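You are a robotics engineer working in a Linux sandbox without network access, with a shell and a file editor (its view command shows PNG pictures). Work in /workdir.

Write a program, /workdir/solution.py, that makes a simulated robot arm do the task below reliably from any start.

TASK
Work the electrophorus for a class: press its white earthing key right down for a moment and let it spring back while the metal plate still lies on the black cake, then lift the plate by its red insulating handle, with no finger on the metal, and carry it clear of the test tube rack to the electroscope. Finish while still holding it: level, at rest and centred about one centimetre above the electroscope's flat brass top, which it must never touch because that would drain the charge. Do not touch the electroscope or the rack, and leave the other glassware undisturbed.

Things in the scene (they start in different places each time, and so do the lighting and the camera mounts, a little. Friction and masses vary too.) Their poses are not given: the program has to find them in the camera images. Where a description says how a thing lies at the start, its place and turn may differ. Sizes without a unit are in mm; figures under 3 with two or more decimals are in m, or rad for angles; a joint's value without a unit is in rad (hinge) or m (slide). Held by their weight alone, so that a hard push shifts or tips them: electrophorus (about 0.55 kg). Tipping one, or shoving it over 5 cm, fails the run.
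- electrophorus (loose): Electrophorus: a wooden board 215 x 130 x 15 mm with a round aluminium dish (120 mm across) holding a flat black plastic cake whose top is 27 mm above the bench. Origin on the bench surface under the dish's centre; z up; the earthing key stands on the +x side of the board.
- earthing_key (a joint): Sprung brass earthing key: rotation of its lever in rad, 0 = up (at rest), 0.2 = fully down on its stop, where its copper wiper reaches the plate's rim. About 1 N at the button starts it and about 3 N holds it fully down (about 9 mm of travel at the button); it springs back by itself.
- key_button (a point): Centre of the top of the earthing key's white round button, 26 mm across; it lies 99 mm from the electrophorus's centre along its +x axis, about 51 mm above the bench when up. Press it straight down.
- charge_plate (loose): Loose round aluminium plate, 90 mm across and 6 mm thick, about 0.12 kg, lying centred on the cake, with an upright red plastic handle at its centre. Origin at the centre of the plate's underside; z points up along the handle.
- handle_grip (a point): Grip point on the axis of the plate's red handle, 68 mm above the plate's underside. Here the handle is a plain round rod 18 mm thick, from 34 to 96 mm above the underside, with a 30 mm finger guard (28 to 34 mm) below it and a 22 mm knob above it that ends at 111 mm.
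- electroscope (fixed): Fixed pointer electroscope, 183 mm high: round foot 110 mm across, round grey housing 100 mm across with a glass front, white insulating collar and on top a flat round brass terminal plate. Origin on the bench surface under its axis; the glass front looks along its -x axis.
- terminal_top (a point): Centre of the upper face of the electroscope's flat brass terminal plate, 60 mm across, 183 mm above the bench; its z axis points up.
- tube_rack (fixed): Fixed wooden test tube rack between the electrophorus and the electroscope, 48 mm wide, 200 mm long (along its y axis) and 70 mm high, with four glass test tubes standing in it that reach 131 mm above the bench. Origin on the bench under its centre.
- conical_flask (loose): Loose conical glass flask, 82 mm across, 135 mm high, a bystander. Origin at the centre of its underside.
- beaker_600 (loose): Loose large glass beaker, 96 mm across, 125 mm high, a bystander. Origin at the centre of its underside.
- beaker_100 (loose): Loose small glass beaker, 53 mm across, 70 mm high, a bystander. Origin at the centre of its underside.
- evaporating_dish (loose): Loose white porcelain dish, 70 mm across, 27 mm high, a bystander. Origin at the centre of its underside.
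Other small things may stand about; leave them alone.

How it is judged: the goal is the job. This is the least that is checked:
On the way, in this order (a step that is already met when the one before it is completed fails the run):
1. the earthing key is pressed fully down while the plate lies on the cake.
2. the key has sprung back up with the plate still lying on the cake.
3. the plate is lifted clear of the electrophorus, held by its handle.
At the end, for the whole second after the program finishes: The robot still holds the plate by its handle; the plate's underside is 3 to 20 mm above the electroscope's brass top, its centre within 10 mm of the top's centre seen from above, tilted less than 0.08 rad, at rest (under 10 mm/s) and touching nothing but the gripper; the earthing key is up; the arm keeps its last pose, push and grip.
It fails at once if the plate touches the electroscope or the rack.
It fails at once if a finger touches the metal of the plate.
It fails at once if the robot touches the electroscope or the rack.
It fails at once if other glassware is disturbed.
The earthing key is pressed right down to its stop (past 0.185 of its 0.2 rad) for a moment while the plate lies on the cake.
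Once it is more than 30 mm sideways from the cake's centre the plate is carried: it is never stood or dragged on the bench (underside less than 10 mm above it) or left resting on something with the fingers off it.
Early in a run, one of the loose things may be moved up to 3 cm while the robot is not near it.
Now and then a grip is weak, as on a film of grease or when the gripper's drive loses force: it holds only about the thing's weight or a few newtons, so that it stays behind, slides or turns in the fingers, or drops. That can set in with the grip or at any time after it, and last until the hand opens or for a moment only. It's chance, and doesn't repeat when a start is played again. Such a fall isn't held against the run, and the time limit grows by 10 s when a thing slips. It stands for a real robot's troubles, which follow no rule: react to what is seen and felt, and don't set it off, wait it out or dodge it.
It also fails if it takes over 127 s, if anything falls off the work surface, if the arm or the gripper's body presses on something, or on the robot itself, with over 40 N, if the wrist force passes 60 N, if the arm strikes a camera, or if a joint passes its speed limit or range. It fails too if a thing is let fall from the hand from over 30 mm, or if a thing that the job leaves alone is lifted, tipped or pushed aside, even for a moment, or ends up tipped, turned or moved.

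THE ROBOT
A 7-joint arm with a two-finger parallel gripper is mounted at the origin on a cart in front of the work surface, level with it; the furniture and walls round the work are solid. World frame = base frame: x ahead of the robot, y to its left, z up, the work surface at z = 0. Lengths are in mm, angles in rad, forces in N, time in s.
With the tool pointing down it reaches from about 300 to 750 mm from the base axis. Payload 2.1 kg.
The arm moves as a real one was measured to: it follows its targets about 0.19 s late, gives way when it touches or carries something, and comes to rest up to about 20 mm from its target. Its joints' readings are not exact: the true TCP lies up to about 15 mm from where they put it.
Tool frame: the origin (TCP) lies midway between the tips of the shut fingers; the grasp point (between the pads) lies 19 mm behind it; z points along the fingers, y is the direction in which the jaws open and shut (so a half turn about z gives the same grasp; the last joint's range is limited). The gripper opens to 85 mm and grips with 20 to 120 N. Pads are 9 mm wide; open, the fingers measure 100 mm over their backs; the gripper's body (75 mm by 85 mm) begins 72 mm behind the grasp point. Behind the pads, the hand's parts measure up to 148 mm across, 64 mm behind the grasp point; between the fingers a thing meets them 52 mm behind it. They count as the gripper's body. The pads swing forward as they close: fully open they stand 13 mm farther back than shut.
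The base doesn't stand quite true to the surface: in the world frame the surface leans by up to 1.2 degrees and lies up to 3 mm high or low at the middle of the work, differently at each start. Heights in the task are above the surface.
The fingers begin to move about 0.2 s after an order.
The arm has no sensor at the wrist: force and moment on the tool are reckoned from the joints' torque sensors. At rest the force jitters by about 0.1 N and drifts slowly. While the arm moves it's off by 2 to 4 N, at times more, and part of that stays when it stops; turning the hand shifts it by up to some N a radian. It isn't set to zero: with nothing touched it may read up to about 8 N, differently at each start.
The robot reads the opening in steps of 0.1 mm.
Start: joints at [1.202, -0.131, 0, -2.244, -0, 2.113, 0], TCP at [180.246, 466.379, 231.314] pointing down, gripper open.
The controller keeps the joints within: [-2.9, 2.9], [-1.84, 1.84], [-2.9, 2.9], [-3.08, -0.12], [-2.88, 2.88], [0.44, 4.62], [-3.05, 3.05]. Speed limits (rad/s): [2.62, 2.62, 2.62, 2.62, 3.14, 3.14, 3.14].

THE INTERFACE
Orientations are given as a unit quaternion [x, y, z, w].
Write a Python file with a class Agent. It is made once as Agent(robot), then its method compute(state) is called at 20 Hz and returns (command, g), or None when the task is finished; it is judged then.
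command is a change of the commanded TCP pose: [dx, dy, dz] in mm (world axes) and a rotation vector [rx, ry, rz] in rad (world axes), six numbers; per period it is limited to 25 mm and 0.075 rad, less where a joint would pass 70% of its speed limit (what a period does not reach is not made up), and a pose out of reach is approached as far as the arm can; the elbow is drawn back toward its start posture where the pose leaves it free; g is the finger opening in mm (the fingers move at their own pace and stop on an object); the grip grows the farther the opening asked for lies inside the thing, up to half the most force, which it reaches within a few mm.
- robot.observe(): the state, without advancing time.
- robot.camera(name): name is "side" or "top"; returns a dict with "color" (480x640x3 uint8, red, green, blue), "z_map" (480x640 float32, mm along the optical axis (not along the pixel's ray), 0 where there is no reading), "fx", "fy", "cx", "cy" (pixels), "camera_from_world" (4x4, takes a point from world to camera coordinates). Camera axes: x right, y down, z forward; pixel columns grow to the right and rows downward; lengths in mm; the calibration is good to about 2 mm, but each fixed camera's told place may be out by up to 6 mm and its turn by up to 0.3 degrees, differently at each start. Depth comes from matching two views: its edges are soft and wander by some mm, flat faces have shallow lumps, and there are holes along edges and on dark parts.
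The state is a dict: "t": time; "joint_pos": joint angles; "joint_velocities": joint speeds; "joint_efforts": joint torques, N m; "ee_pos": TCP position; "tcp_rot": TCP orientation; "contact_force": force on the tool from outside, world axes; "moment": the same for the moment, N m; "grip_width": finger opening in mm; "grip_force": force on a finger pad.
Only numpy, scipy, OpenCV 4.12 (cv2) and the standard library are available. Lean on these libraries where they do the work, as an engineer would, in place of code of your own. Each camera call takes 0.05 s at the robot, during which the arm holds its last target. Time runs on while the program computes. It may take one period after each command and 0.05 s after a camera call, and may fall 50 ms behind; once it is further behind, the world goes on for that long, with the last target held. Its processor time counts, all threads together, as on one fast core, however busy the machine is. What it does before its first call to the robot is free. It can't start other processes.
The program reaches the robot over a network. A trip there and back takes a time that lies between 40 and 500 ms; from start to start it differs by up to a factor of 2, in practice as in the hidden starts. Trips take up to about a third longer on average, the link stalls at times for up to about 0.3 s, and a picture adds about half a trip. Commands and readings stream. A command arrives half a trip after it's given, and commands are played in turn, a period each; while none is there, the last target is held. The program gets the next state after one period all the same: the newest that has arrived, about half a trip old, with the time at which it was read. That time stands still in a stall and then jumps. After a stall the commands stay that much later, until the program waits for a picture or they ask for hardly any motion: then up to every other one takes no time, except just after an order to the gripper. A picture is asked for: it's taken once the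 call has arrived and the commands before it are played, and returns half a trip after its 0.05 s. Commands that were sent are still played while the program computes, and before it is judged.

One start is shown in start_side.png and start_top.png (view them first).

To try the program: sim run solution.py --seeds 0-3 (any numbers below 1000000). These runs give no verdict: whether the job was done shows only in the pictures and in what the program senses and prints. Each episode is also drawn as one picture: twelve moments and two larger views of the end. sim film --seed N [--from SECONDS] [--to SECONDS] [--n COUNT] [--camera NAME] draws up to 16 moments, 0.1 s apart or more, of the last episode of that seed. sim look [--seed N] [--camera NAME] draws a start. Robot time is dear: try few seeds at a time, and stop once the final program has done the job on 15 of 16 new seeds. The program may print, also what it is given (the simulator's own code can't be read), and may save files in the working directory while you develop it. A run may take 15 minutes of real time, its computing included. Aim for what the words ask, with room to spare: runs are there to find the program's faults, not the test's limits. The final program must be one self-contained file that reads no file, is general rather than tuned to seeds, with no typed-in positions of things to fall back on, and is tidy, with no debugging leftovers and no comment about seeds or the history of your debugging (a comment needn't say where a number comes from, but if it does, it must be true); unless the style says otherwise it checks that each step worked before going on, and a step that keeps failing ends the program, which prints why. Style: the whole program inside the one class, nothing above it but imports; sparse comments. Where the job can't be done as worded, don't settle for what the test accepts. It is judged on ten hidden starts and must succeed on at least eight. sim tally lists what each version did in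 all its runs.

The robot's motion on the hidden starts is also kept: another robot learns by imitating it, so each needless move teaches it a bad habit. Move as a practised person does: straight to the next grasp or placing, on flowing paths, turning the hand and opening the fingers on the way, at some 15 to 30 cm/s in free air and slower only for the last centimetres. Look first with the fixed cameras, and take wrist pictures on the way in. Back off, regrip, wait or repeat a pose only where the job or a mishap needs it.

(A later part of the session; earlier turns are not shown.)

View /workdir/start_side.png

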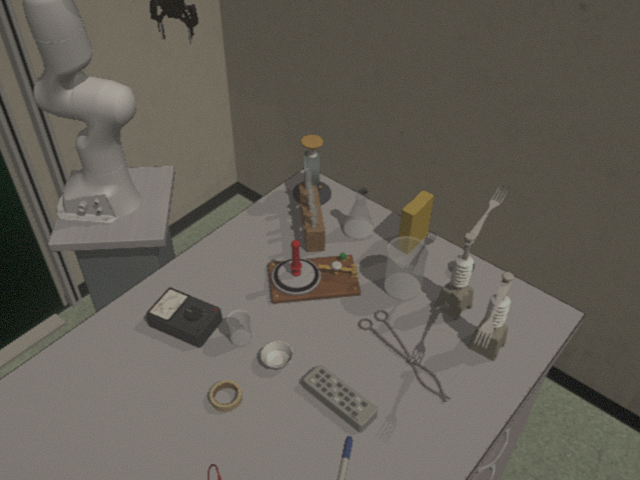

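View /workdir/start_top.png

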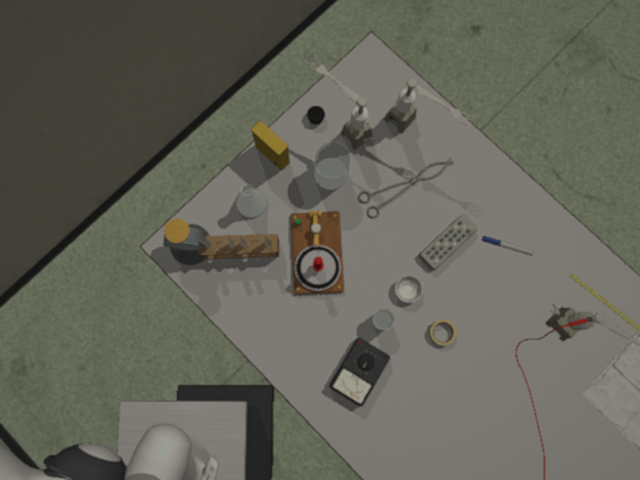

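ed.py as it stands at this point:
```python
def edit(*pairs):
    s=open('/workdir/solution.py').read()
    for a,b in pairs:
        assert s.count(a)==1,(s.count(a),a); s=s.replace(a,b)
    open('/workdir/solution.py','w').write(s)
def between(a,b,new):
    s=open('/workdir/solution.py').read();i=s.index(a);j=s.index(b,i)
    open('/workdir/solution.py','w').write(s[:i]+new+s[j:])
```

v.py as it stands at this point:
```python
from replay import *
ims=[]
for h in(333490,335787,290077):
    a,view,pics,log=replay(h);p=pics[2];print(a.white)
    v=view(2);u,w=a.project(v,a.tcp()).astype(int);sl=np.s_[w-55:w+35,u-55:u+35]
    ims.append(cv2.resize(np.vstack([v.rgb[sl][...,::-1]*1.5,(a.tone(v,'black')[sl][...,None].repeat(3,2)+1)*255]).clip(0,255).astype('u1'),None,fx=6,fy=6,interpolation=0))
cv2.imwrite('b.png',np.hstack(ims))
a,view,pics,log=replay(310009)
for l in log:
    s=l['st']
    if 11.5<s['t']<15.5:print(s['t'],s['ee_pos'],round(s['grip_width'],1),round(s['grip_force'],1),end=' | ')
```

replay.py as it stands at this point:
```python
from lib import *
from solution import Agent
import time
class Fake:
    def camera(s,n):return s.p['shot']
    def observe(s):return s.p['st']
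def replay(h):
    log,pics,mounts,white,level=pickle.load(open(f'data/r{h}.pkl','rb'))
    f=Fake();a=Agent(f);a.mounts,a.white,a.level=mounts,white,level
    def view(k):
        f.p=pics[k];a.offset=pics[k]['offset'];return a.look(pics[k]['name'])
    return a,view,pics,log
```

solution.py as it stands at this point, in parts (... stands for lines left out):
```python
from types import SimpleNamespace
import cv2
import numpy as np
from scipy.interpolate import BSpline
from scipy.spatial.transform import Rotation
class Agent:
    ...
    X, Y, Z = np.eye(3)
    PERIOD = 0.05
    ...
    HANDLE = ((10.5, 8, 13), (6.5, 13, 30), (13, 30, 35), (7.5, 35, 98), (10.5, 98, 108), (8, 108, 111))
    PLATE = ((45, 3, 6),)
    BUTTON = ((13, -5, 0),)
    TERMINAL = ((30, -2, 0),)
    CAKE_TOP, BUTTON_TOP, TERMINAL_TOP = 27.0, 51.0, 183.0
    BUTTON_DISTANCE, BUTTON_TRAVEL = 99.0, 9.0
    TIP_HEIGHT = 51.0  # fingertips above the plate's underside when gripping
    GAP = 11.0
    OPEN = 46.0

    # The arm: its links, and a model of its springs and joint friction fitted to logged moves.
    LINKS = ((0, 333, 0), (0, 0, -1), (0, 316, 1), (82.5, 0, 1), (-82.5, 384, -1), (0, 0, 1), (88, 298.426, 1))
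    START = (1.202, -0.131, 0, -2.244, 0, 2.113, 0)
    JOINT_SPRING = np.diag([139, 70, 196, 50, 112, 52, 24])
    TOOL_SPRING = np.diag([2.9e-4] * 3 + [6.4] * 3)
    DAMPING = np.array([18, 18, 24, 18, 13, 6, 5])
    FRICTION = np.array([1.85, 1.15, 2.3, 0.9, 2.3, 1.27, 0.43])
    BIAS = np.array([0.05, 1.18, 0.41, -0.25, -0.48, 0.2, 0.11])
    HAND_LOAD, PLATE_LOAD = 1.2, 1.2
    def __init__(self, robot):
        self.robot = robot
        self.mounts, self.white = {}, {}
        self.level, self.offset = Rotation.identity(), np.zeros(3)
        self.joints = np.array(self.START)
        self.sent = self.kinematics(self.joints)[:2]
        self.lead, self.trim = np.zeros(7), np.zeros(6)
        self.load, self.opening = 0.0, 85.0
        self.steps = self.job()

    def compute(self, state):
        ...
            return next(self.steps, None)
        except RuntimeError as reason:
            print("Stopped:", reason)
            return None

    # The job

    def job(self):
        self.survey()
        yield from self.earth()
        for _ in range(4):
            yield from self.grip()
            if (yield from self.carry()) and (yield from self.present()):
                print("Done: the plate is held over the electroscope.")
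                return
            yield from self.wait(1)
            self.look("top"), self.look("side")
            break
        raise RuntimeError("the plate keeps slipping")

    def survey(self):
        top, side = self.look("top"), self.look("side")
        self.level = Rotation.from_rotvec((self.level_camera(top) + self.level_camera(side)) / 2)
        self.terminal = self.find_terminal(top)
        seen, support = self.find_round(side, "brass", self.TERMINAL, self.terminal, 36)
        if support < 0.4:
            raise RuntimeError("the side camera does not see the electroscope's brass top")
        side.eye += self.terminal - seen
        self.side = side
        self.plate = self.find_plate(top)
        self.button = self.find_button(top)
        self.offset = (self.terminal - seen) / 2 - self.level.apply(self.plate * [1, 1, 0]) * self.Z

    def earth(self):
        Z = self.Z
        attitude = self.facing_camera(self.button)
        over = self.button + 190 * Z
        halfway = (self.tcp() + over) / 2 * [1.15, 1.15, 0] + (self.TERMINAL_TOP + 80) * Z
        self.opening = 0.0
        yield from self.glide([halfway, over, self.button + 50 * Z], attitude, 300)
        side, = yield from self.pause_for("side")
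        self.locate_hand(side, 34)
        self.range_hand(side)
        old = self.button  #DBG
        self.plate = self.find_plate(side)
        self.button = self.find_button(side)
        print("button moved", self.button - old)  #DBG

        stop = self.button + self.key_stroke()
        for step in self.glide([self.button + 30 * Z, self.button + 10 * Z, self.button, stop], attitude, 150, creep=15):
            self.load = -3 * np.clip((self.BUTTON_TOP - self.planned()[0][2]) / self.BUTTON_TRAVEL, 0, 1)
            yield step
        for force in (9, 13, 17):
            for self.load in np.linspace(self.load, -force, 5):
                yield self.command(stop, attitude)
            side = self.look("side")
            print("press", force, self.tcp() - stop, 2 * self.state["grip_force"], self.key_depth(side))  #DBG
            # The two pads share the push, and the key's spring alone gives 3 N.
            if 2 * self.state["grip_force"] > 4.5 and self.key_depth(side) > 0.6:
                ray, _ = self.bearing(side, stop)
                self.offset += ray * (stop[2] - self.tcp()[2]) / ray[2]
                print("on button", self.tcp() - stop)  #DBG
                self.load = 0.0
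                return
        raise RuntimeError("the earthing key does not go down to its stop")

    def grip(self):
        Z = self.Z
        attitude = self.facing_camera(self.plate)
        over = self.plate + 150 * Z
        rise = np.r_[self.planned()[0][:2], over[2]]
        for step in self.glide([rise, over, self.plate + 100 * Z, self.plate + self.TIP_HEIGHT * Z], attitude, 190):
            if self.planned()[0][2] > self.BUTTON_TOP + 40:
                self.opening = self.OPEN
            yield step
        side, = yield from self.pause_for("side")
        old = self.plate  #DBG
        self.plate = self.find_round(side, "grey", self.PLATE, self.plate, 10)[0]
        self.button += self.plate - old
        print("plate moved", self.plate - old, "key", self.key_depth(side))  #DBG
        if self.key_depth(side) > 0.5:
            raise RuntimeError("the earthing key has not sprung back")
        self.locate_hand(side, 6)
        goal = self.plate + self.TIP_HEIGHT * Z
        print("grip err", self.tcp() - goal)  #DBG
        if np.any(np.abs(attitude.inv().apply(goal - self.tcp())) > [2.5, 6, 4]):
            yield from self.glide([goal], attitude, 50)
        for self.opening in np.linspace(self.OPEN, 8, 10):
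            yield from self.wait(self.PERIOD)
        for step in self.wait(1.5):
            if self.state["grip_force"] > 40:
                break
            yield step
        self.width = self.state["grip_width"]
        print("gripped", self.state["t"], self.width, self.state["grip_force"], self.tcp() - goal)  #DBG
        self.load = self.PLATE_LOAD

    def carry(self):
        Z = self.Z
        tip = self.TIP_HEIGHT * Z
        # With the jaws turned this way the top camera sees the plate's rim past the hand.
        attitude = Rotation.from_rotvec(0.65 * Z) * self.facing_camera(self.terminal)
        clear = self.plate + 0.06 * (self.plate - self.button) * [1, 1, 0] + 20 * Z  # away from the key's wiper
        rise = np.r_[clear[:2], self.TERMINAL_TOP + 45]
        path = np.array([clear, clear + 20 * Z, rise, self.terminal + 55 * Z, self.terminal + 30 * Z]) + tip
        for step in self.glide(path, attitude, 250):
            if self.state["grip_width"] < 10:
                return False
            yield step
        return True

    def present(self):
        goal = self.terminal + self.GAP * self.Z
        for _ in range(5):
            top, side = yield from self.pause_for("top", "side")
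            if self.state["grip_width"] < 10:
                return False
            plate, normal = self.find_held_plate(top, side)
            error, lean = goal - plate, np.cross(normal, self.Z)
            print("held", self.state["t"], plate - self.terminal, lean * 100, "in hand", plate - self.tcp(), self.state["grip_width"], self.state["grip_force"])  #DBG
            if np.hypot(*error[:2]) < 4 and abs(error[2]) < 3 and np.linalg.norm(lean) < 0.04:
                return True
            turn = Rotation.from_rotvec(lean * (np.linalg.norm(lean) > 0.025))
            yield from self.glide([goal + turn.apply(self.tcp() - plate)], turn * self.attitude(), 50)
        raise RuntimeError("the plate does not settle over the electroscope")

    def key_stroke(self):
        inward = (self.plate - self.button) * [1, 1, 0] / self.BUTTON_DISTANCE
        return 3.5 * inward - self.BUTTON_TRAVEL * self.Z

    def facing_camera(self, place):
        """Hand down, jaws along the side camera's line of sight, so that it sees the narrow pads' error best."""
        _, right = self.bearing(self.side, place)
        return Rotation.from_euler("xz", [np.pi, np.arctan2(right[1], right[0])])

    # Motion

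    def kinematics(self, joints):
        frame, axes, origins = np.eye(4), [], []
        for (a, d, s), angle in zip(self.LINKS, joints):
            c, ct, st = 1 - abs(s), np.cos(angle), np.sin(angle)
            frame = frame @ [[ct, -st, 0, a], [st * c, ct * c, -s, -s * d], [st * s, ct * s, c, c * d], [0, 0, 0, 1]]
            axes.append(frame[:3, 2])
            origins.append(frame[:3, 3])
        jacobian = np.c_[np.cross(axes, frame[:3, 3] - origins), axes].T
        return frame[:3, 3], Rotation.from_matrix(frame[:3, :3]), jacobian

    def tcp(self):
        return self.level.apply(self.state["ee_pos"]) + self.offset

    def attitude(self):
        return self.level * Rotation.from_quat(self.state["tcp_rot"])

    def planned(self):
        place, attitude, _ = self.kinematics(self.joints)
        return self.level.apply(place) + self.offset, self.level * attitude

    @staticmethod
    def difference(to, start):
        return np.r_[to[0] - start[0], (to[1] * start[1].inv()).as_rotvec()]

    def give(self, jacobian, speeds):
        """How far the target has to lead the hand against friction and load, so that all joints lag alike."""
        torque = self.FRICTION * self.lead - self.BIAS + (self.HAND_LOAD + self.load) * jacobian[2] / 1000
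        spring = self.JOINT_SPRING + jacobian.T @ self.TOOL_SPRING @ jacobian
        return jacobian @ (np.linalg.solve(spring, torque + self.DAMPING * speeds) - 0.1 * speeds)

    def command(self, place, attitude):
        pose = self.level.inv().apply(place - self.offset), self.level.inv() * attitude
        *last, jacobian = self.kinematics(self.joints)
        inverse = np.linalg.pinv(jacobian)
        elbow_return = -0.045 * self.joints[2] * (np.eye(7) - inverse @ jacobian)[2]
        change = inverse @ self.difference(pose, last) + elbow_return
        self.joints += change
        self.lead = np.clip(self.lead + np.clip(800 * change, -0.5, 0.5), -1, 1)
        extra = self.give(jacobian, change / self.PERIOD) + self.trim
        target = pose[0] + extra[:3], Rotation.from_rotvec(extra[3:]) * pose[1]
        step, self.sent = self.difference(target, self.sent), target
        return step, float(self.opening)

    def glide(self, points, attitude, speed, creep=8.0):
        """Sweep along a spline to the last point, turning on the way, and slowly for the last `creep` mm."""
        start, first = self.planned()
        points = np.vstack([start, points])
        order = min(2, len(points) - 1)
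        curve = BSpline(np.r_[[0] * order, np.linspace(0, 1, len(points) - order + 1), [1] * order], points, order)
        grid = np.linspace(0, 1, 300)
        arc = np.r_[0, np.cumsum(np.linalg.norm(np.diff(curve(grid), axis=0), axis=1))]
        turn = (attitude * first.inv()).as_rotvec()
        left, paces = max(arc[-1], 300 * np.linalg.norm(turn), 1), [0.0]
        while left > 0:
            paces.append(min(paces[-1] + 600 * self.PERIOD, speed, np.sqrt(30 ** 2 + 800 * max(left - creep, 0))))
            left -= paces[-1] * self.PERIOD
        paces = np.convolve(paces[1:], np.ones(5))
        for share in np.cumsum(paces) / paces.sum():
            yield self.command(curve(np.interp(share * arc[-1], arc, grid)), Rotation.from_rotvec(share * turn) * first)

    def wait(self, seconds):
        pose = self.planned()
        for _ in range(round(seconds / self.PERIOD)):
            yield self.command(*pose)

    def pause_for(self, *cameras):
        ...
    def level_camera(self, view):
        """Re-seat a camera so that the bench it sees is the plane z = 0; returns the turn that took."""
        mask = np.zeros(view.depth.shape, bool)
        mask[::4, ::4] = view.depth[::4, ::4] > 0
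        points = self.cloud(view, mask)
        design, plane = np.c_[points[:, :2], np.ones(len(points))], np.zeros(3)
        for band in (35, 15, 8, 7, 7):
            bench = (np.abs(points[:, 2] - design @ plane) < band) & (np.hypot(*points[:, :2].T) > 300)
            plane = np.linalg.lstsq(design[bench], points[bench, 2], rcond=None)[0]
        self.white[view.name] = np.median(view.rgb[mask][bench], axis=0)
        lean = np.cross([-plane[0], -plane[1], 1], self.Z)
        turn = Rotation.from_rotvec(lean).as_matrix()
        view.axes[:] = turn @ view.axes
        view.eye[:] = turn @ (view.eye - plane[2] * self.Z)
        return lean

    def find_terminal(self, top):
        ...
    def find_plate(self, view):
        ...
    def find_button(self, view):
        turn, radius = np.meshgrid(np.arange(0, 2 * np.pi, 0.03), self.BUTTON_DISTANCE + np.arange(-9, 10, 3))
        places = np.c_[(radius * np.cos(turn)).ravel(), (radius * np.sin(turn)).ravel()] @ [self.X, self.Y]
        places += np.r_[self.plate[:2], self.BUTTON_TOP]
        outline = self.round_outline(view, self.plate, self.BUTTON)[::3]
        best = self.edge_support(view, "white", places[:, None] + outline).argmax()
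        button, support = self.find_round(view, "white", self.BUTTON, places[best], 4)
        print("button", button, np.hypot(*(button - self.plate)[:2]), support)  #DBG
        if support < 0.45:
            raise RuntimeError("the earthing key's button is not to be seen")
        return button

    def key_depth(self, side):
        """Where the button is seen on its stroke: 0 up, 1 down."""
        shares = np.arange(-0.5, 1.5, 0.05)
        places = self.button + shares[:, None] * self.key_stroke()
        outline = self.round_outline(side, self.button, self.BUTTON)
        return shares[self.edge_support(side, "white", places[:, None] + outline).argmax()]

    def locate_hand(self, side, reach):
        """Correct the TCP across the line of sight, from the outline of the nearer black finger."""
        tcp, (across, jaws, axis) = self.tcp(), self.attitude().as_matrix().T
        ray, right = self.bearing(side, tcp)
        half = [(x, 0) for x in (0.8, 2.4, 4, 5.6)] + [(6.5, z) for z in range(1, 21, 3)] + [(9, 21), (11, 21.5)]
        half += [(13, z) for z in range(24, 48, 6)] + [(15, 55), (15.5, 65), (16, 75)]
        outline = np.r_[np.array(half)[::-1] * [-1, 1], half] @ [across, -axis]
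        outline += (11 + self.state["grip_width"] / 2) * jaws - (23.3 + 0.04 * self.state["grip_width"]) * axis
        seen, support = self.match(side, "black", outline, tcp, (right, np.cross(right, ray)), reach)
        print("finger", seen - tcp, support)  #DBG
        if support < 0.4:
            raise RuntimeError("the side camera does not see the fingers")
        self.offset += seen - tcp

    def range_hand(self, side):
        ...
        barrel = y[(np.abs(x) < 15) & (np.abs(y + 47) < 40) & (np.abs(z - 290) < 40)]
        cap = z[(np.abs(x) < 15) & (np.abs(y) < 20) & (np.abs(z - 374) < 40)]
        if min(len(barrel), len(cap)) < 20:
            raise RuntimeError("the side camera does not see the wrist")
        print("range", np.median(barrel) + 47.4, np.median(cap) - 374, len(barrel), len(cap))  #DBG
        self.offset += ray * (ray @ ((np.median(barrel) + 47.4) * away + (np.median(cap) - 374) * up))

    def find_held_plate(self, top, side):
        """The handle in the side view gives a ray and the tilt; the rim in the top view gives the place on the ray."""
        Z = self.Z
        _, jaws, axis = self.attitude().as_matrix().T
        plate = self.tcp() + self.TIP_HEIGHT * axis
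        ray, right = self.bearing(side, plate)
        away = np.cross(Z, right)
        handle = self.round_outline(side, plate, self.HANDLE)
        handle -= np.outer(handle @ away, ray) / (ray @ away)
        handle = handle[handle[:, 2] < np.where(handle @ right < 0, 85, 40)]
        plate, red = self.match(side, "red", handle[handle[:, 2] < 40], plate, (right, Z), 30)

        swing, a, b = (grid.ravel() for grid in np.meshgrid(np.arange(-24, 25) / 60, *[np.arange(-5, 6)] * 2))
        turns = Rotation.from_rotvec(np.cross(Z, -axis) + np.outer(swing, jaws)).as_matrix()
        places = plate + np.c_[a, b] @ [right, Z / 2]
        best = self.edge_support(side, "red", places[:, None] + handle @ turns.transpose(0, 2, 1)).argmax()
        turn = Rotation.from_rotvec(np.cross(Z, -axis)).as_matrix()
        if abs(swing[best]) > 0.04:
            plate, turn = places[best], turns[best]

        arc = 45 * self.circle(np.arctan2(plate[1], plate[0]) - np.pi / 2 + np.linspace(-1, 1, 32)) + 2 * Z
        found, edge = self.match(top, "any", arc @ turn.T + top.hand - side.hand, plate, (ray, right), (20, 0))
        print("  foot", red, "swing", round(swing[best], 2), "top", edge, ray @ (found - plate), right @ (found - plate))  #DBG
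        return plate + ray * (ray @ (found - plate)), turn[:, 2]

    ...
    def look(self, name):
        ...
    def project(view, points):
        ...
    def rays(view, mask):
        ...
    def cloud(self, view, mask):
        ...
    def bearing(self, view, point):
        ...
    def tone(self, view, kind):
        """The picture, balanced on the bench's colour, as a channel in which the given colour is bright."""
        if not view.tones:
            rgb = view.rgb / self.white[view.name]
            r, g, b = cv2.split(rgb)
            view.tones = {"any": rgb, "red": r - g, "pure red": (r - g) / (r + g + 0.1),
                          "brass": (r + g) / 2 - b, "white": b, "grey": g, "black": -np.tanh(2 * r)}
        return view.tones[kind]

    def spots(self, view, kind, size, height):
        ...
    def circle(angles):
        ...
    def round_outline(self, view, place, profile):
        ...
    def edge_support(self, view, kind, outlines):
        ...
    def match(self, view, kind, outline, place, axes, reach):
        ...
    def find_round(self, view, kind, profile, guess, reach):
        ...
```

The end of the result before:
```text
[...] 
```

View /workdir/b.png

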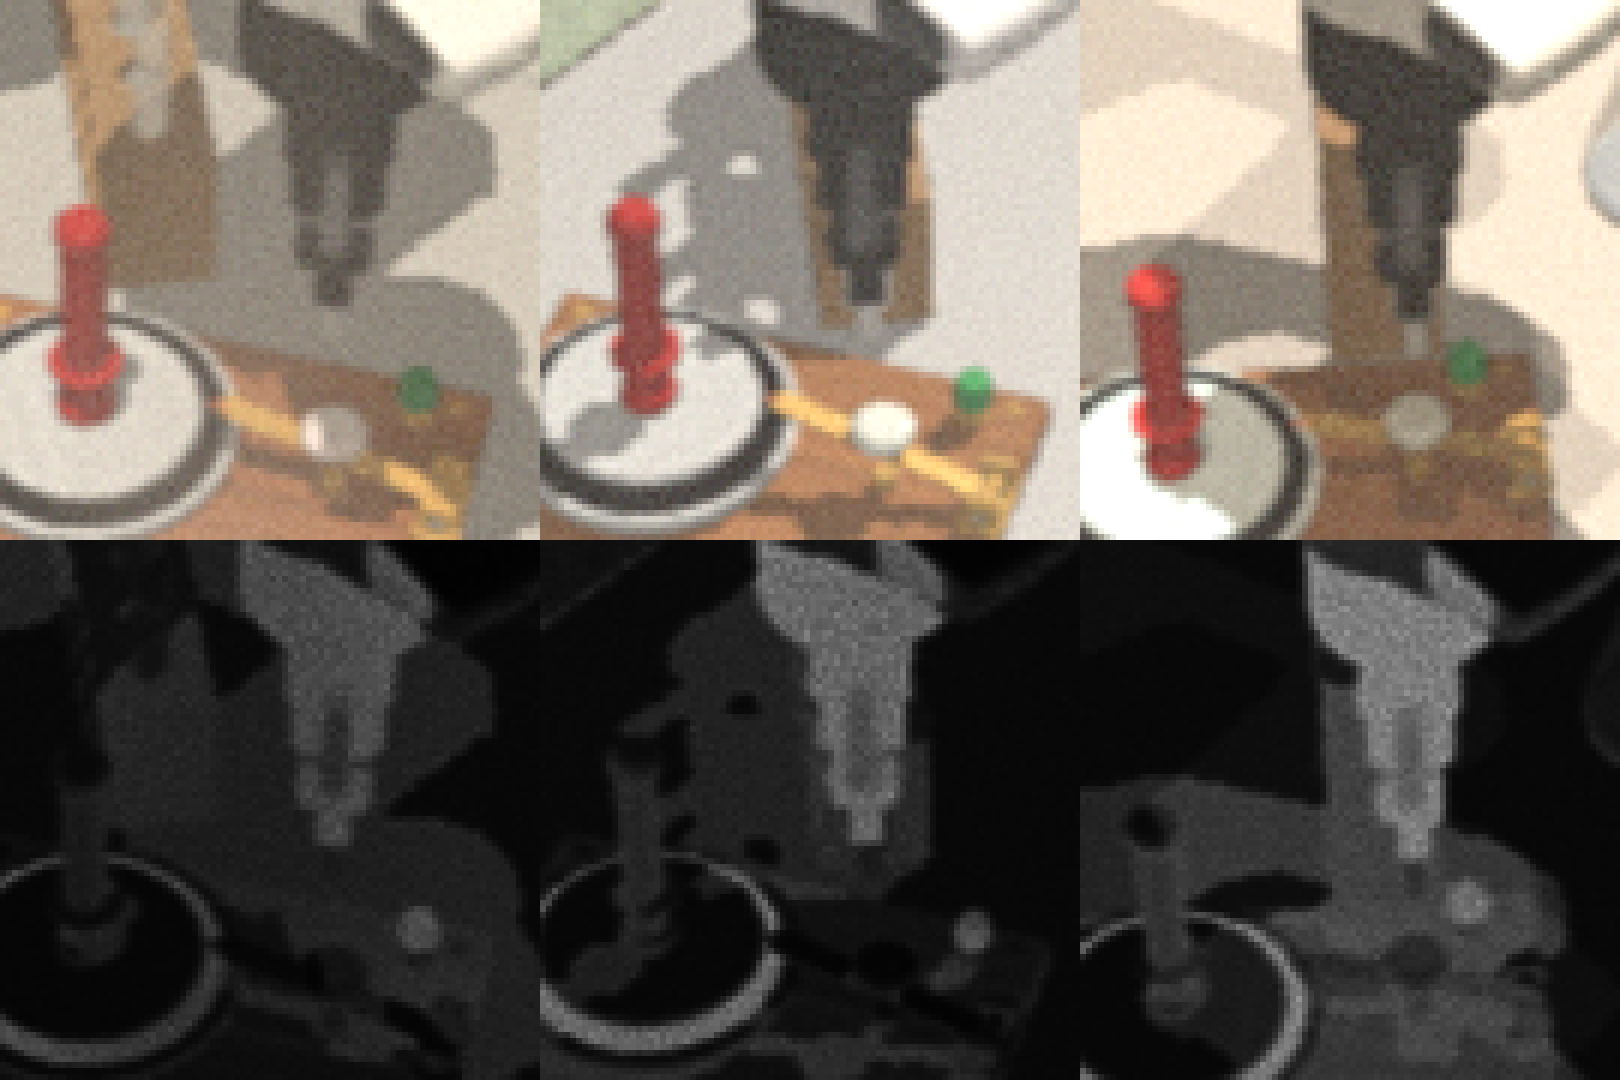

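```bash
cd /workdir; python3 - <<'E'
from ed import *
between("    def job(self)","    def survey",'''    def job(self):
        self.survey()
        for _ in range(5):
            if not self.charged and self.on_cake():
                yield from self.earth()
            yield from self.grip()
            if self.charged and (yield from self.carry()) and (yield from self.present()):
                print("Done: the plate is held over the electroscope.")
                return
            if not (self.holding() and (yield from self.put_back())):
                yield from self.find_fallen_plate()
        raise RuntimeError("the plate keeps slipping from the fingers")

''')
between("    def earth(self)","    def key_stroke",'''    def earth(self):
        Z = self.Z
        attitude = self.facing_camera(self.button)
        for step in self.glide(self.route(self.button + 50 * Z, 240), attitude, 300):
            if self.planned()[0][2] > self.CAKE_TOP + 140:
                self.opening = 0.0
            yield step
        side, = yield from self.pause_for("side")
        self.locate_hand(side, 34)
        self.range_hand(side)
        old = self.button  #DBG
        self.cake = self.plate = self.find_plate(side)
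        self.button = self.find_button(side)
        print("button moved", self.button - old)  #DBG

        stop = self.button - self.BUTTON_TRAVEL * Z
        for step in self.glide([stop + 45 * Z, stop + 20 * Z, self.button, stop], attitude, 150, creep=15):
            self.load = -3 * np.clip((self.BUTTON_TOP - self.planned()[0][2]) / self.BUTTON_TRAVEL, 0, 1)
            yield step
        for force in (9, 13, 17):
            for load in np.linspace(self.load, -force, 5):
                self.load = load
                yield self.command(stop, attitude)
            side = self.look("side")
            print("press", force, self.tcp() - stop, 2 * self.state["grip_force"], self.key_depth(side, self.button))  #DBG
            # The two pads share the push, and the key's spring alone gives 3 N.
            if 2 * self.state["grip_force"] > 5 and self.key_depth(side, self.button) > 0.6:
                ray, _ = self.bearing(side, stop)
                self.offset += ray * (stop[2] - self.tcp()[2]) / ray[2]
                print("on button", self.tcp() - self.button - self.key_stroke())  #DBG
                self.load, self.key_pressed = 0.0, True
                return
        raise RuntimeError("the earthing key does not go down to its stop")

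    def grip(self):
        tip = self.TIP_HEIGHT * self.Z
        attitude = self.facing_camera(self.plate)
        path = [self.plate + tip]
        if np.hypot(*(self.tcp() - self.plate)[:2]) > 20:
            path = self.route(self.plate + 100 * self.Z, self.plate[2] + 150) + path
        for step in self.glide(path, attitude, 190):
            if self.planned()[0][2] > self.BUTTON_TOP + 60:
                self.opening = self.OPEN
            yield step

        for _ in range(5):
            side, = yield from self.pause_for("side")
            old = self.plate  #DBG
            self.plate = self.find_round(side, "pure red", self.HANDLE[:3], self.plate, 12)[0]
            h = self.plate  #DBG
            if self.on_cake():
                self.plate = self.find_round(side, "grey", self.PLATE, self.plate, 6)[0]
            print("plate moved", self.plate - old, h - self.plate, "key", self.key_depth(side, self.button + self.plate - self.cake))  #DBG
            if self.key_pressed:
                if self.key_depth(side, self.button + self.plate - self.cake) > 0.5:
                    raise RuntimeError("the earthing key has not sprung back")
                self.key_pressed, self.charged = False, True
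            self.locate_hand(side, 8)
            error = np.abs(attitude.inv().apply(self.plate + tip - self.tcp())) / [2.5, 6, 3]
            print("grip err", self.tcp() - self.plate - tip)  #DBG
            if error.max() > 1:
                yield from self.glide([self.plate + tip], attitude, 50)
            if error.max() < 2 and (yield from self.close_fingers()):
                self.load = self.PLATE_LOAD
                return
        raise RuntimeError("the fingers get no firm grip on the handle")

    def close_fingers(self):
        for step in self.wait(1.8):
            if self.state["grip_force"] > 35 and self.holding_rod():
                print("gripped", self.state["t"], self.state["grip_width"], self.state["grip_force"], self.tcp() - self.plate)  #DBG
                return True
            self.opening = max(self.opening - 4.0, 8.0)
            yield step
        print("The grip is not firm; opening to grip again.")
        self.opening = self.OPEN
        yield from self.wait(0.3)
        return False

    def carry(self):
        Z = self.Z
        # With the jaws turned this way the top camera sees the plate's rim past the hand.
        attitude = Rotation.from_rotvec(0.65 * Z) * self.facing_camera(self.terminal)
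        clear = self.plate + self.past_wiper()
        path = np.array([clear, clear + 20 * Z, np.r_[clear[:2], self.TERMINAL_TOP + 45],
                         self.terminal + 55 * Z, self.terminal + 32 * Z])
        return (yield from self.so_long_as(self.holding_rod, self.glide(path + self.TIP_HEIGHT * Z, attitude, 250)))

    def present(self):
        goal = self.terminal + self.GAP * self.Z
        for _ in range(7):
            top, side = yield from self.pause_for("top", "side")
            if not self.holding_rod():
                return False
            plate, normal = self.find_held_plate(top, side)
            error, lean = goal - plate, np.cross(normal, self.Z)
            print("held", self.state["t"], plate - self.terminal, lean * 100, "in hand", plate - self.tcp(), self.state["grip_width"], self.state["grip_force"])  #DBG
            if np.hypot(*error[:2]) < 4 and abs(error[2]) < 2.5 and np.linalg.norm(lean) < 0.04:
                return True
            turn = Rotation.from_rotvec(lean)
            move = self.glide([goal + turn.apply(self.tcp() - plate)], turn * self.attitude(), 50)
            if not (yield from self.so_long_as(self.holding_rod, move)):
                return False
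        raise RuntimeError("the plate does not settle over the electroscope")

    def put_back(self):
        """Set the plate down on the cake, the one place where it can be regripped without losing its charge."""
        print("Taking the plate back to the cake.")
        Z = self.Z
        attitude = self.facing_camera(self.cake)
        clear = self.cake + self.past_wiper()
        far = np.hypot(*(self.planned()[0] - clear)[:2]) > 20
        path = self.route(clear + 115 * Z, self.TERMINAL_TOP + 150) if far else [clear + 115 * Z]
        if not (yield from self.so_long_as(self.holding, self.glide(path, attitude, 200))):
            return False
        side, = yield from self.pause_for("side")
        if not self.holding():
            return False
        hang = self.tcp() - self.find_handle_foot(side)
        print("hang", hang)  #DBG
        yield from self.glide([clear + hang + 10 * Z, clear + hang - 10 * Z, self.cake + hang - 3 * Z], attitude, 80)
        self.opening, self.load, self.plate = self.OPEN, 0.0, self.cake
        yield from self.wait(0.8)
        return True

    def find_fallen_plate(self):
        print("The plate has left the fingers; looking for it.")
        self.opening, self.load = self.OPEN, 0.0
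        aside = np.r_[self.button[:2] + (self.button - self.cake)[:2] / 2, self.TERMINAL_TOP + 70]
        yield from self.glide(self.route(aside, aside[2] + 10), self.facing_camera(self.cake), 250)
        top, side = yield from self.pause_for("top", "side")
        for spot in self.spots(top, "pure red", 7, self.CAKE_TOP + 60):
            plate, _ = self.find_round(top, "pure red", self.HANDLE, spot - 60 * self.Z, 12)
            axes = self.bearing(top, plate)[0], self.bearing(side, plate)[1]
            outline = self.round_outline(side, plate, self.HANDLE)
            self.plate, support = self.match(side, "pure red", outline, plate, axes, (36, 6))
            print("fallen", self.plate - self.cake, support)  #DBG
            if support > 0.35:
                break
        else:
            raise RuntimeError("the fallen plate is not standing upright in view")
        around = self.cloud(top, top.depth > 0) - self.plate
        if np.sum((np.abs(np.hypot(*around[:, :2].T) - 55) < 20) & (np.abs(around[:, 2] - 150) < 50)) > 10:
            raise RuntimeError("the fallen plate stands too close to other things to be picked up")
        self.charged = self.charged and self.on_cake()

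    def on_cake(self):
        return np.hypot(*(self.plate - self.cake)[:2]) < 10 and abs(self.plate[2] - self.CAKE_TOP) < 8

    def holding(self):
        return self.state["grip_width"] > 11

    def holding_rod(self):
        """False too when the handle has slid so far that its thicker knob is between the pads."""
        return self.holding() and self.state["grip_width"] < 19.5

    def past_wiper(self):
        return 0.06 * (self.cake - self.button) * [1, 1, 0] + 20 * self.Z

''')
between("    def find_held_plate","        swing, a, b",'''    def visible_handle(self, side, plate, height):
        """The held handle's outline, stood upright: its foot, and its left edge up to the given height."""
        ray, right = self.bearing(side, plate)
        away = np.cross(self.Z, right)
        outline = self.round_outline(side, plate, self.HANDLE)
        outline -= np.outer(outline @ away, ray) / (ray @ away)
        return outline[outline[:, 2] < np.where(outline @ right < 0, height, 40)]

    def find_handle_foot(self, side):
        guess = self.tcp() + self.attitude().apply((self.TIP_HEIGHT + 20) * self.Z)
        axes = self.bearing(side, guess)[1], self.Z
        plate, support = self.match(side, "red", self.visible_handle(side, guess, 40), guess, axes, (30, 40))
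        print("  foot", support, end="")  #DBG
        if support < 0.3:
            raise RuntimeError("the side camera does not see the plate in the hand")
        return plate

    def find_held_plate(self, top, side):
        """The handle in the side view gives a ray and the tilt; the rim in the top view, the place on that ray."""
        Z = self.Z
        _, jaws, axis = self.attitude().as_matrix().T
        plate = self.find_handle_foot(side)
        ray, right = self.bearing(side, plate)
        handle = self.visible_handle(side, plate, 85)
''')
edit(('print("  foot", red, "swing"','print(" swing"'),
("        return plate + ray * (ray @ (found - plate))",'''        if edge < 0.3:
            raise RuntimeError("the top camera does not see the plate's rim")
        return plate + ray * (ray @ (found - plate))'''),
("inward = (self.plate - self.button)","inward = (self.cake - self.button)"),
("self.plate = self.find_plate(top)","self.cake = self.plate = self.find_plate(top)"),
("        self.steps =","        self.key_pressed = self.charged = False\n        self.steps ="),
("def key_depth(self, side)","def key_depth(self, side, button)"),("places = self.button + shares","places = button + shares"),("round_outline(side, self.button,","round_outline(side, button,"),
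("GAP = 11.0","GAP = 12.0"),
("    def wait(self",'''    def route(self, goal, height):
        """Spline points that lead up, across and down to the goal."""
        start = self.planned()[0]
        rise = [start + 60 * self.Z, np.r_[start[:2], height]] if start[2] < height - 60 else []
        return rise + [np.r_[goal[:2], height], goal]

    @staticmethod
    def so_long_as(condition, steps):
        while condition():
            step = next(steps, None)
            if step is None:
                return True
            yield step
        return False

    def wait(self'''),
("self.white[view.name] = np.median(view.rgb[mask][bench], axis=0)","""black = np.percentile(cv2.blur(view.rgb, (5, 5))[::3, ::3].mean(2), 0.3)
        self.exposure[view.name] = np.float32(black), np.median(view.rgb[mask][bench], axis=0)"""),
("self.mounts, self.white","self.mounts, self.exposure"),
("            rgb = view.rgb / self.white[view.name]","            black, white = self.exposure[view.name]\n            rgb = np.maximum(view.rgb - black, 0) / (white - black) * 0.92 + 0.08"),
('''        if support < 0.4:
            raise RuntimeError("the side camera does not see the fingers")''','''        if support < 0.3:
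            raise RuntimeError("the side camera does not see the fingers")'''),
("np.arange(-9, 10, 3))","np.arange(-30, 31, 3))"),
('''best = self.edge_support(view, "white", places[:, None] + outline).argmax()
        button''','''support = self.edge_support(view, "white", places[:, None] + outline)
        best = np.argmax(support - 0.005 * np.abs(radius.ravel() - self.BUTTON_DISTANCE))
        button'''),("support < 0.45","support < 0.35"))
E
sed -i 's/s.white/s.exposure/' wrap.txt
python3 - <<'E'
s=open('replay.py').read()
s=s.replace("a.mounts,a.white,a.level=mounts,white,level","a.level=level\n    for p in pics[:2]:f.p=p;a.level_camera(a.look(p['name']))\n    a.mounts=mounts")
open('replay.py','w').write(s)
E
cat > t_all.py <<'E'
from replay import *
import glob,io,contextlib,re
for f in sorted(glob.glob('data/r*.pkl')):
    a,view,pics,log=replay(f[6:-4]);o=io.StringIO()
    with contextlib.redirect_stdout(o):
        a.find_terminal(view(0))
        for k in(0,2 if pics[2]['name']=='side' else 3):
            v=view(k);a.plate=a.find_plate(v);a.find_button(v)
        a.locate_hand(v,34)
        if len(pics)>6:t,s=view(-2),view(-1);P,n=a.find_held_plate(t,s)
    L=o.getvalue().splitlines();print(f[6:-4],[int(e[0]) for e in a.exposure.values()],[l.split()[-1][:4] for l in L[:5]],L[3].split()[-2][:5],re.sub(r'(\.\d\d)\d+',r'\1',''.join(L[5:])))
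E
python3 t_all.py
```

```text
290077 [19, 19] ['0.79', '0.79', '0.71', '0.58', '0.57'] 97.77   foot 0.62 swing -0.03 top 0.75 -4.74 1.99
300382 [19, 18] ['0.79', '0.79', '0.67', '0.61', '0.69'] 99.66   foot 0.60 swing -0.02 top 0.71 3.75 2.00
310009 [31, 15] ['0.84', '0.81', '0.74', '0.69', '0.72'] 98.70   foot 0.65 swing -0.02 top 0.77 -1.25 0.24
311795 [19, 16] ['0.80', '0.80', '0.74', '0.70', '0.75'] 98.40   foot 0.66 swing -0.03 top 0.70 -0.5 0.24
313362 [18, 13] ['0.79', '0.80', '0.74', '0.70', '0.72'] 98.05   foot 0.62 swing -0.02 top 0.75 2.25 2.00
315344 [23, 16] ['0.83', '0.80', '0.71', '0.67', '0.74'] 97.62   foot 0.65 swing 0.05 top 0.73 8.50 1.49
322825 [26, 14] ['0.82', '0.83', '0.76', '0.81', '0.71'] 98.75   foot 0.73 swing 0.0 top 0.81 -0.49 -0.74
323249 [21, 16] ['0.81', '0.79', '0.73', '0.67', '0.72'] 98.67   foot 0.68 swing 0.05 top 0.70 8.00 1.75
323369 [22, 15] ['0.81', '0.80', '0.70', '0.64', '0.70'] 99.66   foot 0.63 swing 0.02 top 0.51 2.67e-15 1.75
333490 [31, 23] ['0.83', '0.81', '0.72', '0.66', '0.44'] 99.38 
335787 [20, 16] ['0.81', '0.80', '0.68', '0.70', '0.55'] 99.69   foot 0.65 swing 0.0 top 0.72 0.74 -1.00
342928 [20, 15] ['0.81', '0.79', '0.78', '0.67', '0.74'] 99.37   foot 0.63 swing 0.0 top 0.81 -0.99 0.75
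345220 [17, 15] ['0.81', '0.81', '0.68', '0.60', '0.67'] 98.83   foot 0.55 swing -0.02 top 0.69 1.50 2.00
350296 [19, 23] ['0.80', '0.79', '0.63', '0.73', '0.71'] 99.25   foot 0.58 swing 0.0 top 0.68 2.24 0.25
351901 [21, 14] ['0.77', '0.76', '0.70', '0.67', '0.75'] 97.72   foot 0.67 swing -0.02 top 0.73 3.24 1.25
```

```bash
cd /workdir; python3 - <<'E'
from ed import *
edit(("""black = np.percentile(cv2.blur(view.rgb, (5, 5))[::3, ::3].mean(2), 0.3)
        self.exposure[view.name] = np.float32(black), np.median""","self.white[view.name] = np.median"),
("self.mounts, self.exposure","self.mounts, self.white"),
("            black, white = self.exposure[view.name]\n            rgb = np.maximum(view.rgb - black, 0) / (white - black) * 0.92 + 0.08","            rgb = view.rgb / self.white[view.name]"))
E
sed -i 's/s.exposure/s.white/' wrap.txt; sed -i 's/\[int(e\[0\]) for e in a.exposure.values()\],//' t_all.py
cat > v.py <<'E'
from replay import *
import glob,io,contextlib
for f in sorted(glob.glob('data/r*.pkl')):
    a,view,pics,log=replay(f[6:-4]);o=io.StringIO()
    with contextlib.redirect_stdout(o):
      for fn in(lambda r:-np.tanh(2*r),lambda r:-1.5*np.minimum(r,.8),lambda r:-np.log(r+.2)):
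        v=view(2 if pics[2]['name']=='side' else 3);a.offset=a.offset.copy();r=a.tone(v,'any')[...,0];v.tones['black']=fn(r).astype('f4');a.locate_hand(v,34)
    print(f[6:-4],o.getvalue().replace('\n',' ').replace('finger',''))
E
python3 v.py
```

```text
290077  [-0.1 -1.6 -1.6] 0.5480763  [-0.2 -2.2 -2.1] 0.61864597  [-0.2 -1.8 -1.7] 0.645861 
300382  [-5.   0.5  0. ] 0.6685005  [-5.   0.3 -0.2] 0.7577611  [-5.   0.5  0. ] 0.766764 
310009  [-0.4  1.1  1.1] 0.71773416  [-0.2  0.7  0.7] 0.74611014  [-0.2  1.1  1.1] 0.7906402 
311795  [4.6 4.4 4.7] 0.7466504  [4.6 3.9 4.2] 0.8137635  [4.9 4.3 4.5] 0.8342943 
313362  [-0.9  1.2  1. ] 0.72599506  [-0.6  1.2  1. ] 0.74924713  [-0.9  1.2  1. ] 0.79790604 
315344  [1.6 1.3 1.4] 0.7339097  [1.6 0.8 0.8] 0.79282236  [1.8 1.1 1.2] 0.8181566 
322825  [-2.   5.1  4.6] 0.7029419  [-2.   4.7  4.2] 0.74437493  [-2.4  5.3  4.7] 0.78402317 
323249  [-0.1  4.3  3.9] 0.7124878  [0.1 3.7 3.4] 0.7739048  [0.6 4.  3.7] 0.7994119 
323369  [0.6 3.7 3.7] 0.6985356  [0.5 3.5 3.5] 0.72006094  [0.6 3.7 3.7] 0.77408427 
333490  [-1.2  2.7  2.4] 0.39193788  [-1.2  2.4  2. ] 0.58218133  [-1.2  2.7  2.4] 0.54843843 
335787  [-3.9  3.5  3.3] 0.5331252  [-3.7  3.2  3. ] 0.66239977  [-3.7  3.3  3.1] 0.6551568 
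342928  [-1.2  4.3  3.9] 0.7380109  [-1.   3.9  3.5] 0.77229977  [-1.2  4.3  3.9] 0.80979764 
345220  [-1.1  1.4  1.2] 0.66952455  [-1.4  1.1  0.9] 0.7192976  [-1.1  1.4  1.2] 0.7514209 
350296  [0.1 4.4 4.5] 0.68188727  [-0.2  4.1  4.1] 0.79165715  [-0.2  4.3  4.3] 0.7970434 
351901  [3.4 1.5 1.7] 0.7547225  [3.4 0.9 1.2] 0.8187642  [3.2 1.5 1.7] 0.83702487
```

```bash
cd /workdir; python3 - <<'E'
from ed import *
edit(("-np.tanh(2 * r)","-1.5 * np.minimum(r, 0.8)"))
E
cat > injA.txt <<'E'

B2=Agent
class Agent(B2):
    n=0
    def survey(s):
        super().survey(); d=np.array([-24,18,0.]); s.plate=s.cake=s.plate+d; s.button=s.button+d
    def carry(s):
        if s.n: return (yield from super().carry())
        s.n=1
        g=super().carry()
        for k in range(38): yield next(g)
        return False
E
cat > injB.txt <<'E'

B2=Agent
class Agent(B2):
    n=0
    def carry(s):
        if s.n: return (yield from super().carry())
        s.n=1
        u=(s.button-s.cake)*[1,1,0]/99; p=s.cake*[1,1,0]-60*u+125*np.cross(s.Z,u)
        yield from s.glide(s.route(p+54*s.Z,170),s.attitude(),150)
        s.opening=s.OPEN
        yield from s.wait(1)
        s.state=dict(s.state,grip_width=8)
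        return False
E
for x in "A 10" "B 2"; do set -- $x; cat solution.py wrap.txt inj$1.txt > inj.py; sim run inj.py --seeds $2 | grep -v '^    \(plate top\|range\)'; done
```

```text
seed 10: ran (31.73 s, 0.2 s of it while the program computed)
  peaks (forces smoothed over 0.04 s; joint_speed as a share of its limit): {'wrist_N': 9.67, 'joint_speed': 0.37}
  printed:
    button [ 548.73 -411.34   51.  ] 97.9686306896152 0.7778243
    track 6.325 [ 0.7  -2.92  0.57]
    finger [-0.59  1.88  1.71] 0.59190685
    plate side [ 455.86 -382.56   27.  ] [ 0.5  -1.75  0.  ] 0.51324713 0.70660996
    button [ 550.09 -414.62   51.  ] 99.53258652920567 0.6912776
    button moved [ 25.36 -21.28   0.  ]
    press 9 [-5.55  2.73 -3.41] 9.372995056401123 1.1499999999999997
    on button [-2.55 -1.35  0.  ]
    track 11.85 [-0.73  1.95 -0.55]
    plate moved [ 0.25 -0.25  0.  ] [ 0.25 -0.75  0.  ] key -1.1102230246251565e-16
    finger [-0.98  1.48  1.36] 0.58552295
    grip err [-1.96  3.68  0.8 ]
    gripped 12.9083 16.482 58.296418613244896 [-1.46  2.31 52.87]
    Taking the plate back to the cake.
    track 18.125 [-1.   -0.   -0.53]
      foot 0.5711945hang [-3.3  -0.26 51.5 ]
    track 21.7833 [1.29 0.32 1.47]
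    plate moved [-1.25  1.75  0.  ] [ 0.25 -0.75  0.  ] key 0.09999999999999987
    finger [0.01 0.55 0.51] 0.60202056
    grip err [ 2.55 -0.88  1.98]
    gripped 23.1917 16.482 58.27621561163937 [ 0.32 -1.17 52.04]
    track 27.775 [-1.35  0.79 -1.73]
      foot 0.62894356 swing 0.0 top 0.77190614 4.750000000000012 -0.4999999999999378
    held 27.775 [-4.99  4.98 29.32] [-0.14 -0.51  0.  ] in hand [ -3.64   4.2  -51.95] 16.482 58.3098886949972
    track 30.15 [-0.24  0.58 -1.29]
      foot 0.6316487 swing 0.0 top 0.7648821 4.499999999999996 -0.9999999999999858
    held 30.15 [-0.32  0.44 10.84] [-0.15 -0.26  0.  ] in hand [ -3.47   3.99 -51.85] 16.482 58.30657535278647
    Done: the plate is held over the electroscope.
    log 333490
seed 10 drawn, picture: /workdir/pics/film_30_10.png
1 run
seed 2: ran (21.53 s, 0.22 s of it while the program computed)
  peaks (forces smoothed over 0.04 s; joint_speed as a share of its limit): {'wrist_N': 7.9, 'joint_speed': 0.39}
  printed:
    button [ 544.88 -340.36   51.  ] 98.55114470668252 0.78965175
    track 6.025 [ 0.87 -2.91  0.22]
    finger [4.86 3.88 4.2 ] 0.81748086
    plate side [ 453.47 -305.4    27.  ] [0.75 0.5  0.  ] 0.61601424 0.73204637
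    button [ 546.44 -339.46   51.  ] 99.02009888781683 0.7026794
    button moved [1.56 0.9  0.  ]
    press 9 [-5.54  3.49 -5.04] 7.843169736138407 0.9499999999999997
    on button [-2.66 -2.39  0.  ]
    track 11.3583 [-0.86  1.91 -0.55]
    plate moved [ 0.25 -1.25  0.  ] [0.25 0.   0.  ] key -0.10000000000000009
    finger [-1.25  1.78  1.76] 0.7709397
    grip err [-2.36  4.94  1.2 ]
    gripped 12.3583 16.482 59.61335126663471 [-1.8   4.35 52.76]
    The plate has left the fingers; looking for it.
    track 19.975 [0.04 1.   2.39]
    fallen [-43.02  62.65 -23.82] 0.038259804
    fallen [-64.11 -32.21 -37.85] 0.12955356
    fallen [ 27.37 -68.62 -33.38] 0.04400136
    fallen [ 72.36  23.02 -30.54] 0.08710692
    Stopped: the fallen plate is not standing upright in view
    log 311795
seed 2 drawn, picture: /workdir/pics/film_31_2.png
1 run
```

```bash
cd /workdir; python3 -c "
from replay import *
a,view,pics,log=replay(311795);cv2.imwrite('b.png',np.hstack([p['shot']['color'][...,::-1] for p in pics[-2:]]))"
```

View /workdir/b.png

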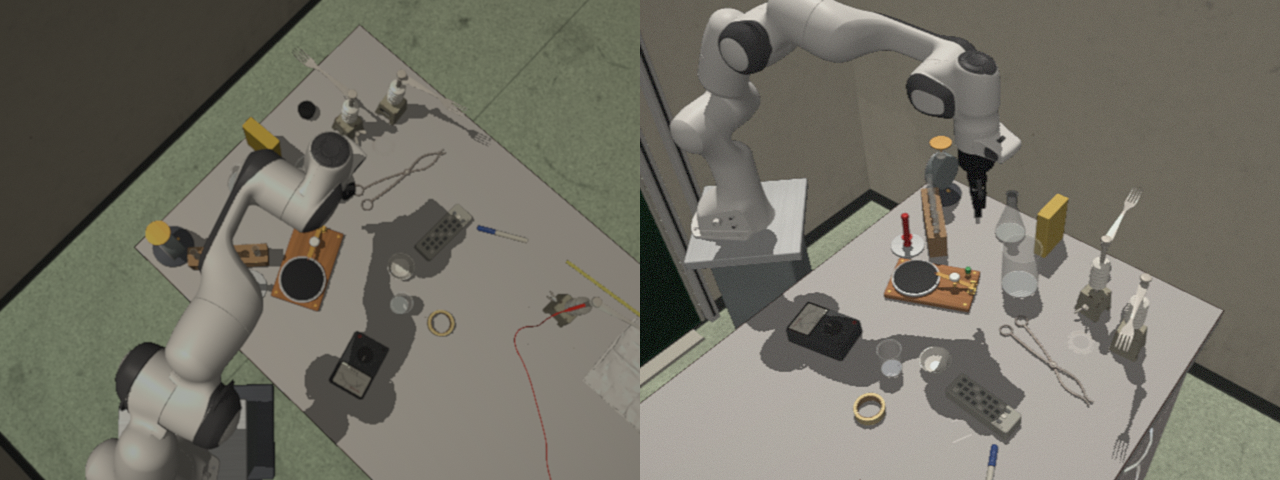

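```bash
cd /workdir; python3 - <<'E'
from ed import *
edit(("aside = np.r_[self.button[:2] + (self.button - self.cake)[:2] / 2, self.TERMINAL_TOP + 70]","aside = self.terminal + 110 * self.Z"),
("""        outline += (11 + self.state["grip_width"] / 2) * jaws - (23.3 + 0.04 * self.state["grip_width"]) * axis""",
"""        width = self.state["grip_width"]
        outline += (11 + width / 2) * jaws - (23.3 + 13 * (width / 85) ** 2) * axis"""))
E
for x in "B 2"; do set -- $x; cat solution.py wrap.txt inj$1.txt > inj.py; sim run inj.py --seeds $2 | grep -v '^    \(plate top\|range\)'; done
```

```text
seed 2: ran (51.19 s, 0.36 s of it while the program computed)
  peaks (forces smoothed over 0.04 s; joint_speed as a share of its limit): {'wrist_N': 9.76, 'joint_speed': 0.5}
  printed:
    button [ 544.88 -340.36   51.  ] 98.55114470668252 0.78965175
    track 6.025 [ 0.87 -2.91  0.22]
    finger [4.86 3.88 4.2 ] 0.81748086
    plate side [ 453.47 -305.4    27.  ] [0.75 0.5  0.  ] 0.61601424 0.73204637
    button [ 546.44 -339.46   51.  ] 99.02009888781683 0.7026794
    button moved [1.56 0.9  0.  ]
    press 9 [-5.53  3.49 -5.04] 7.855713120593464 0.9499999999999997
    on button [-2.66 -2.39  0.  ]
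    track 11.3 [-0.84  1.93 -0.55]
    plate moved [ 0.25 -1.25  0.  ] [ 0.25 -1.    0.  ] key -0.15000000000000008
    finger [-1.25  0.71  0.7 ] 0.76189053
    grip err [-2.34  3.89  0.15]
    gripped 12.3 16.482 59.60708481274196 [-1.79  3.3  51.71]
    The plate has left the fingers; looking for it.
    track 20.025 [-0.02  0.16  0.51]
    fallen [-13.57 135.57 -27.68] 0.6024829
    track 23.5917 [-0.7  -0.54 -1.09]
    plate moved [0.  1.5 0. ] [0. 0. 0.] key -0.5
    finger [-2.5   0.14  0.18] 0.7616989
    grip err [-3.2  -1.9  -0.91]
    gripped 25.0 16.359 58.27436258085072 [ 2.09 -0.53 52.92]
    Taking the plate back to the cake.
    track 29.225 [-0.47  0.38 -0.59]
      foot 0.68051636hang [-1.69 -0.19 51.5 ]
    track 34.5833 [-4.74  3.97 -1.64]
    finger [3.28 0.26 0.53] 0.80603695
    plate side [ 452.39 -307.1    27.  ] [-0.25  1.    0.  ] 0.6393557 0.74303603
    button [ 546.36 -339.17   51.  ] 99.29594525314586 0.73438096
    button moved [-0.08  0.29  0.  ]
    press 9 [-9.12 -0.4  -1.09] 9.696293708784651 1.2499999999999996
    on button [-5.88 -2.54  0.  ]
    track 39.925 [-5.51 -2.6  -1.48]
    plate moved [0.   0.25 0.  ] [-0.5   1.25  0.  ] key -1.1102230246251565e-16
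    finger [-0.49 -1.43 -1.4 ] 0.7734056
    grip err [-6.   -4.28 -2.88]
    track 41.3333 [ 3.7   6.07 -1.75]
    plate moved [-0.5 -1.   0. ] [0.75 0.75 0.  ] key -0.10000000000000009
    finger [0.   0.89 0.88] 0.7564949
    grip err [ 4.2   7.95 -0.87]
    gripped 42.8833 16.359 58.35528339427702 [-4.62 -4.72 50.77]
    track 47.3 [-6.01  0.26 -1.32]
      foot 0.6321404 swing 0.05 top 0.6518636 6.999999999999995 -0.9999999999999978
    held 47.3 [-5.52  6.13 30.02] [-2.85  4.03  0.  ] in hand [  0.5    5.88 -51.66] 16.236 58.20819042878611
    track 49.625 [-1.09  1.82 -1.21]
      foot 0.62982553 swing 0.05 top 0.6500093 7.249999999999998 -1.249999999999956
    held 49.625 [-0.95  1.66 11.03] [-0.4   0.52  0.  ] in hand [ -1.45   4.25 -51.55] 16.236 58.184433559017634
    Done: the plate is held over the electroscope.
    log 311795
seed 2 drawn, picture: /workdir/pics/film_32_2.png
1 run
```

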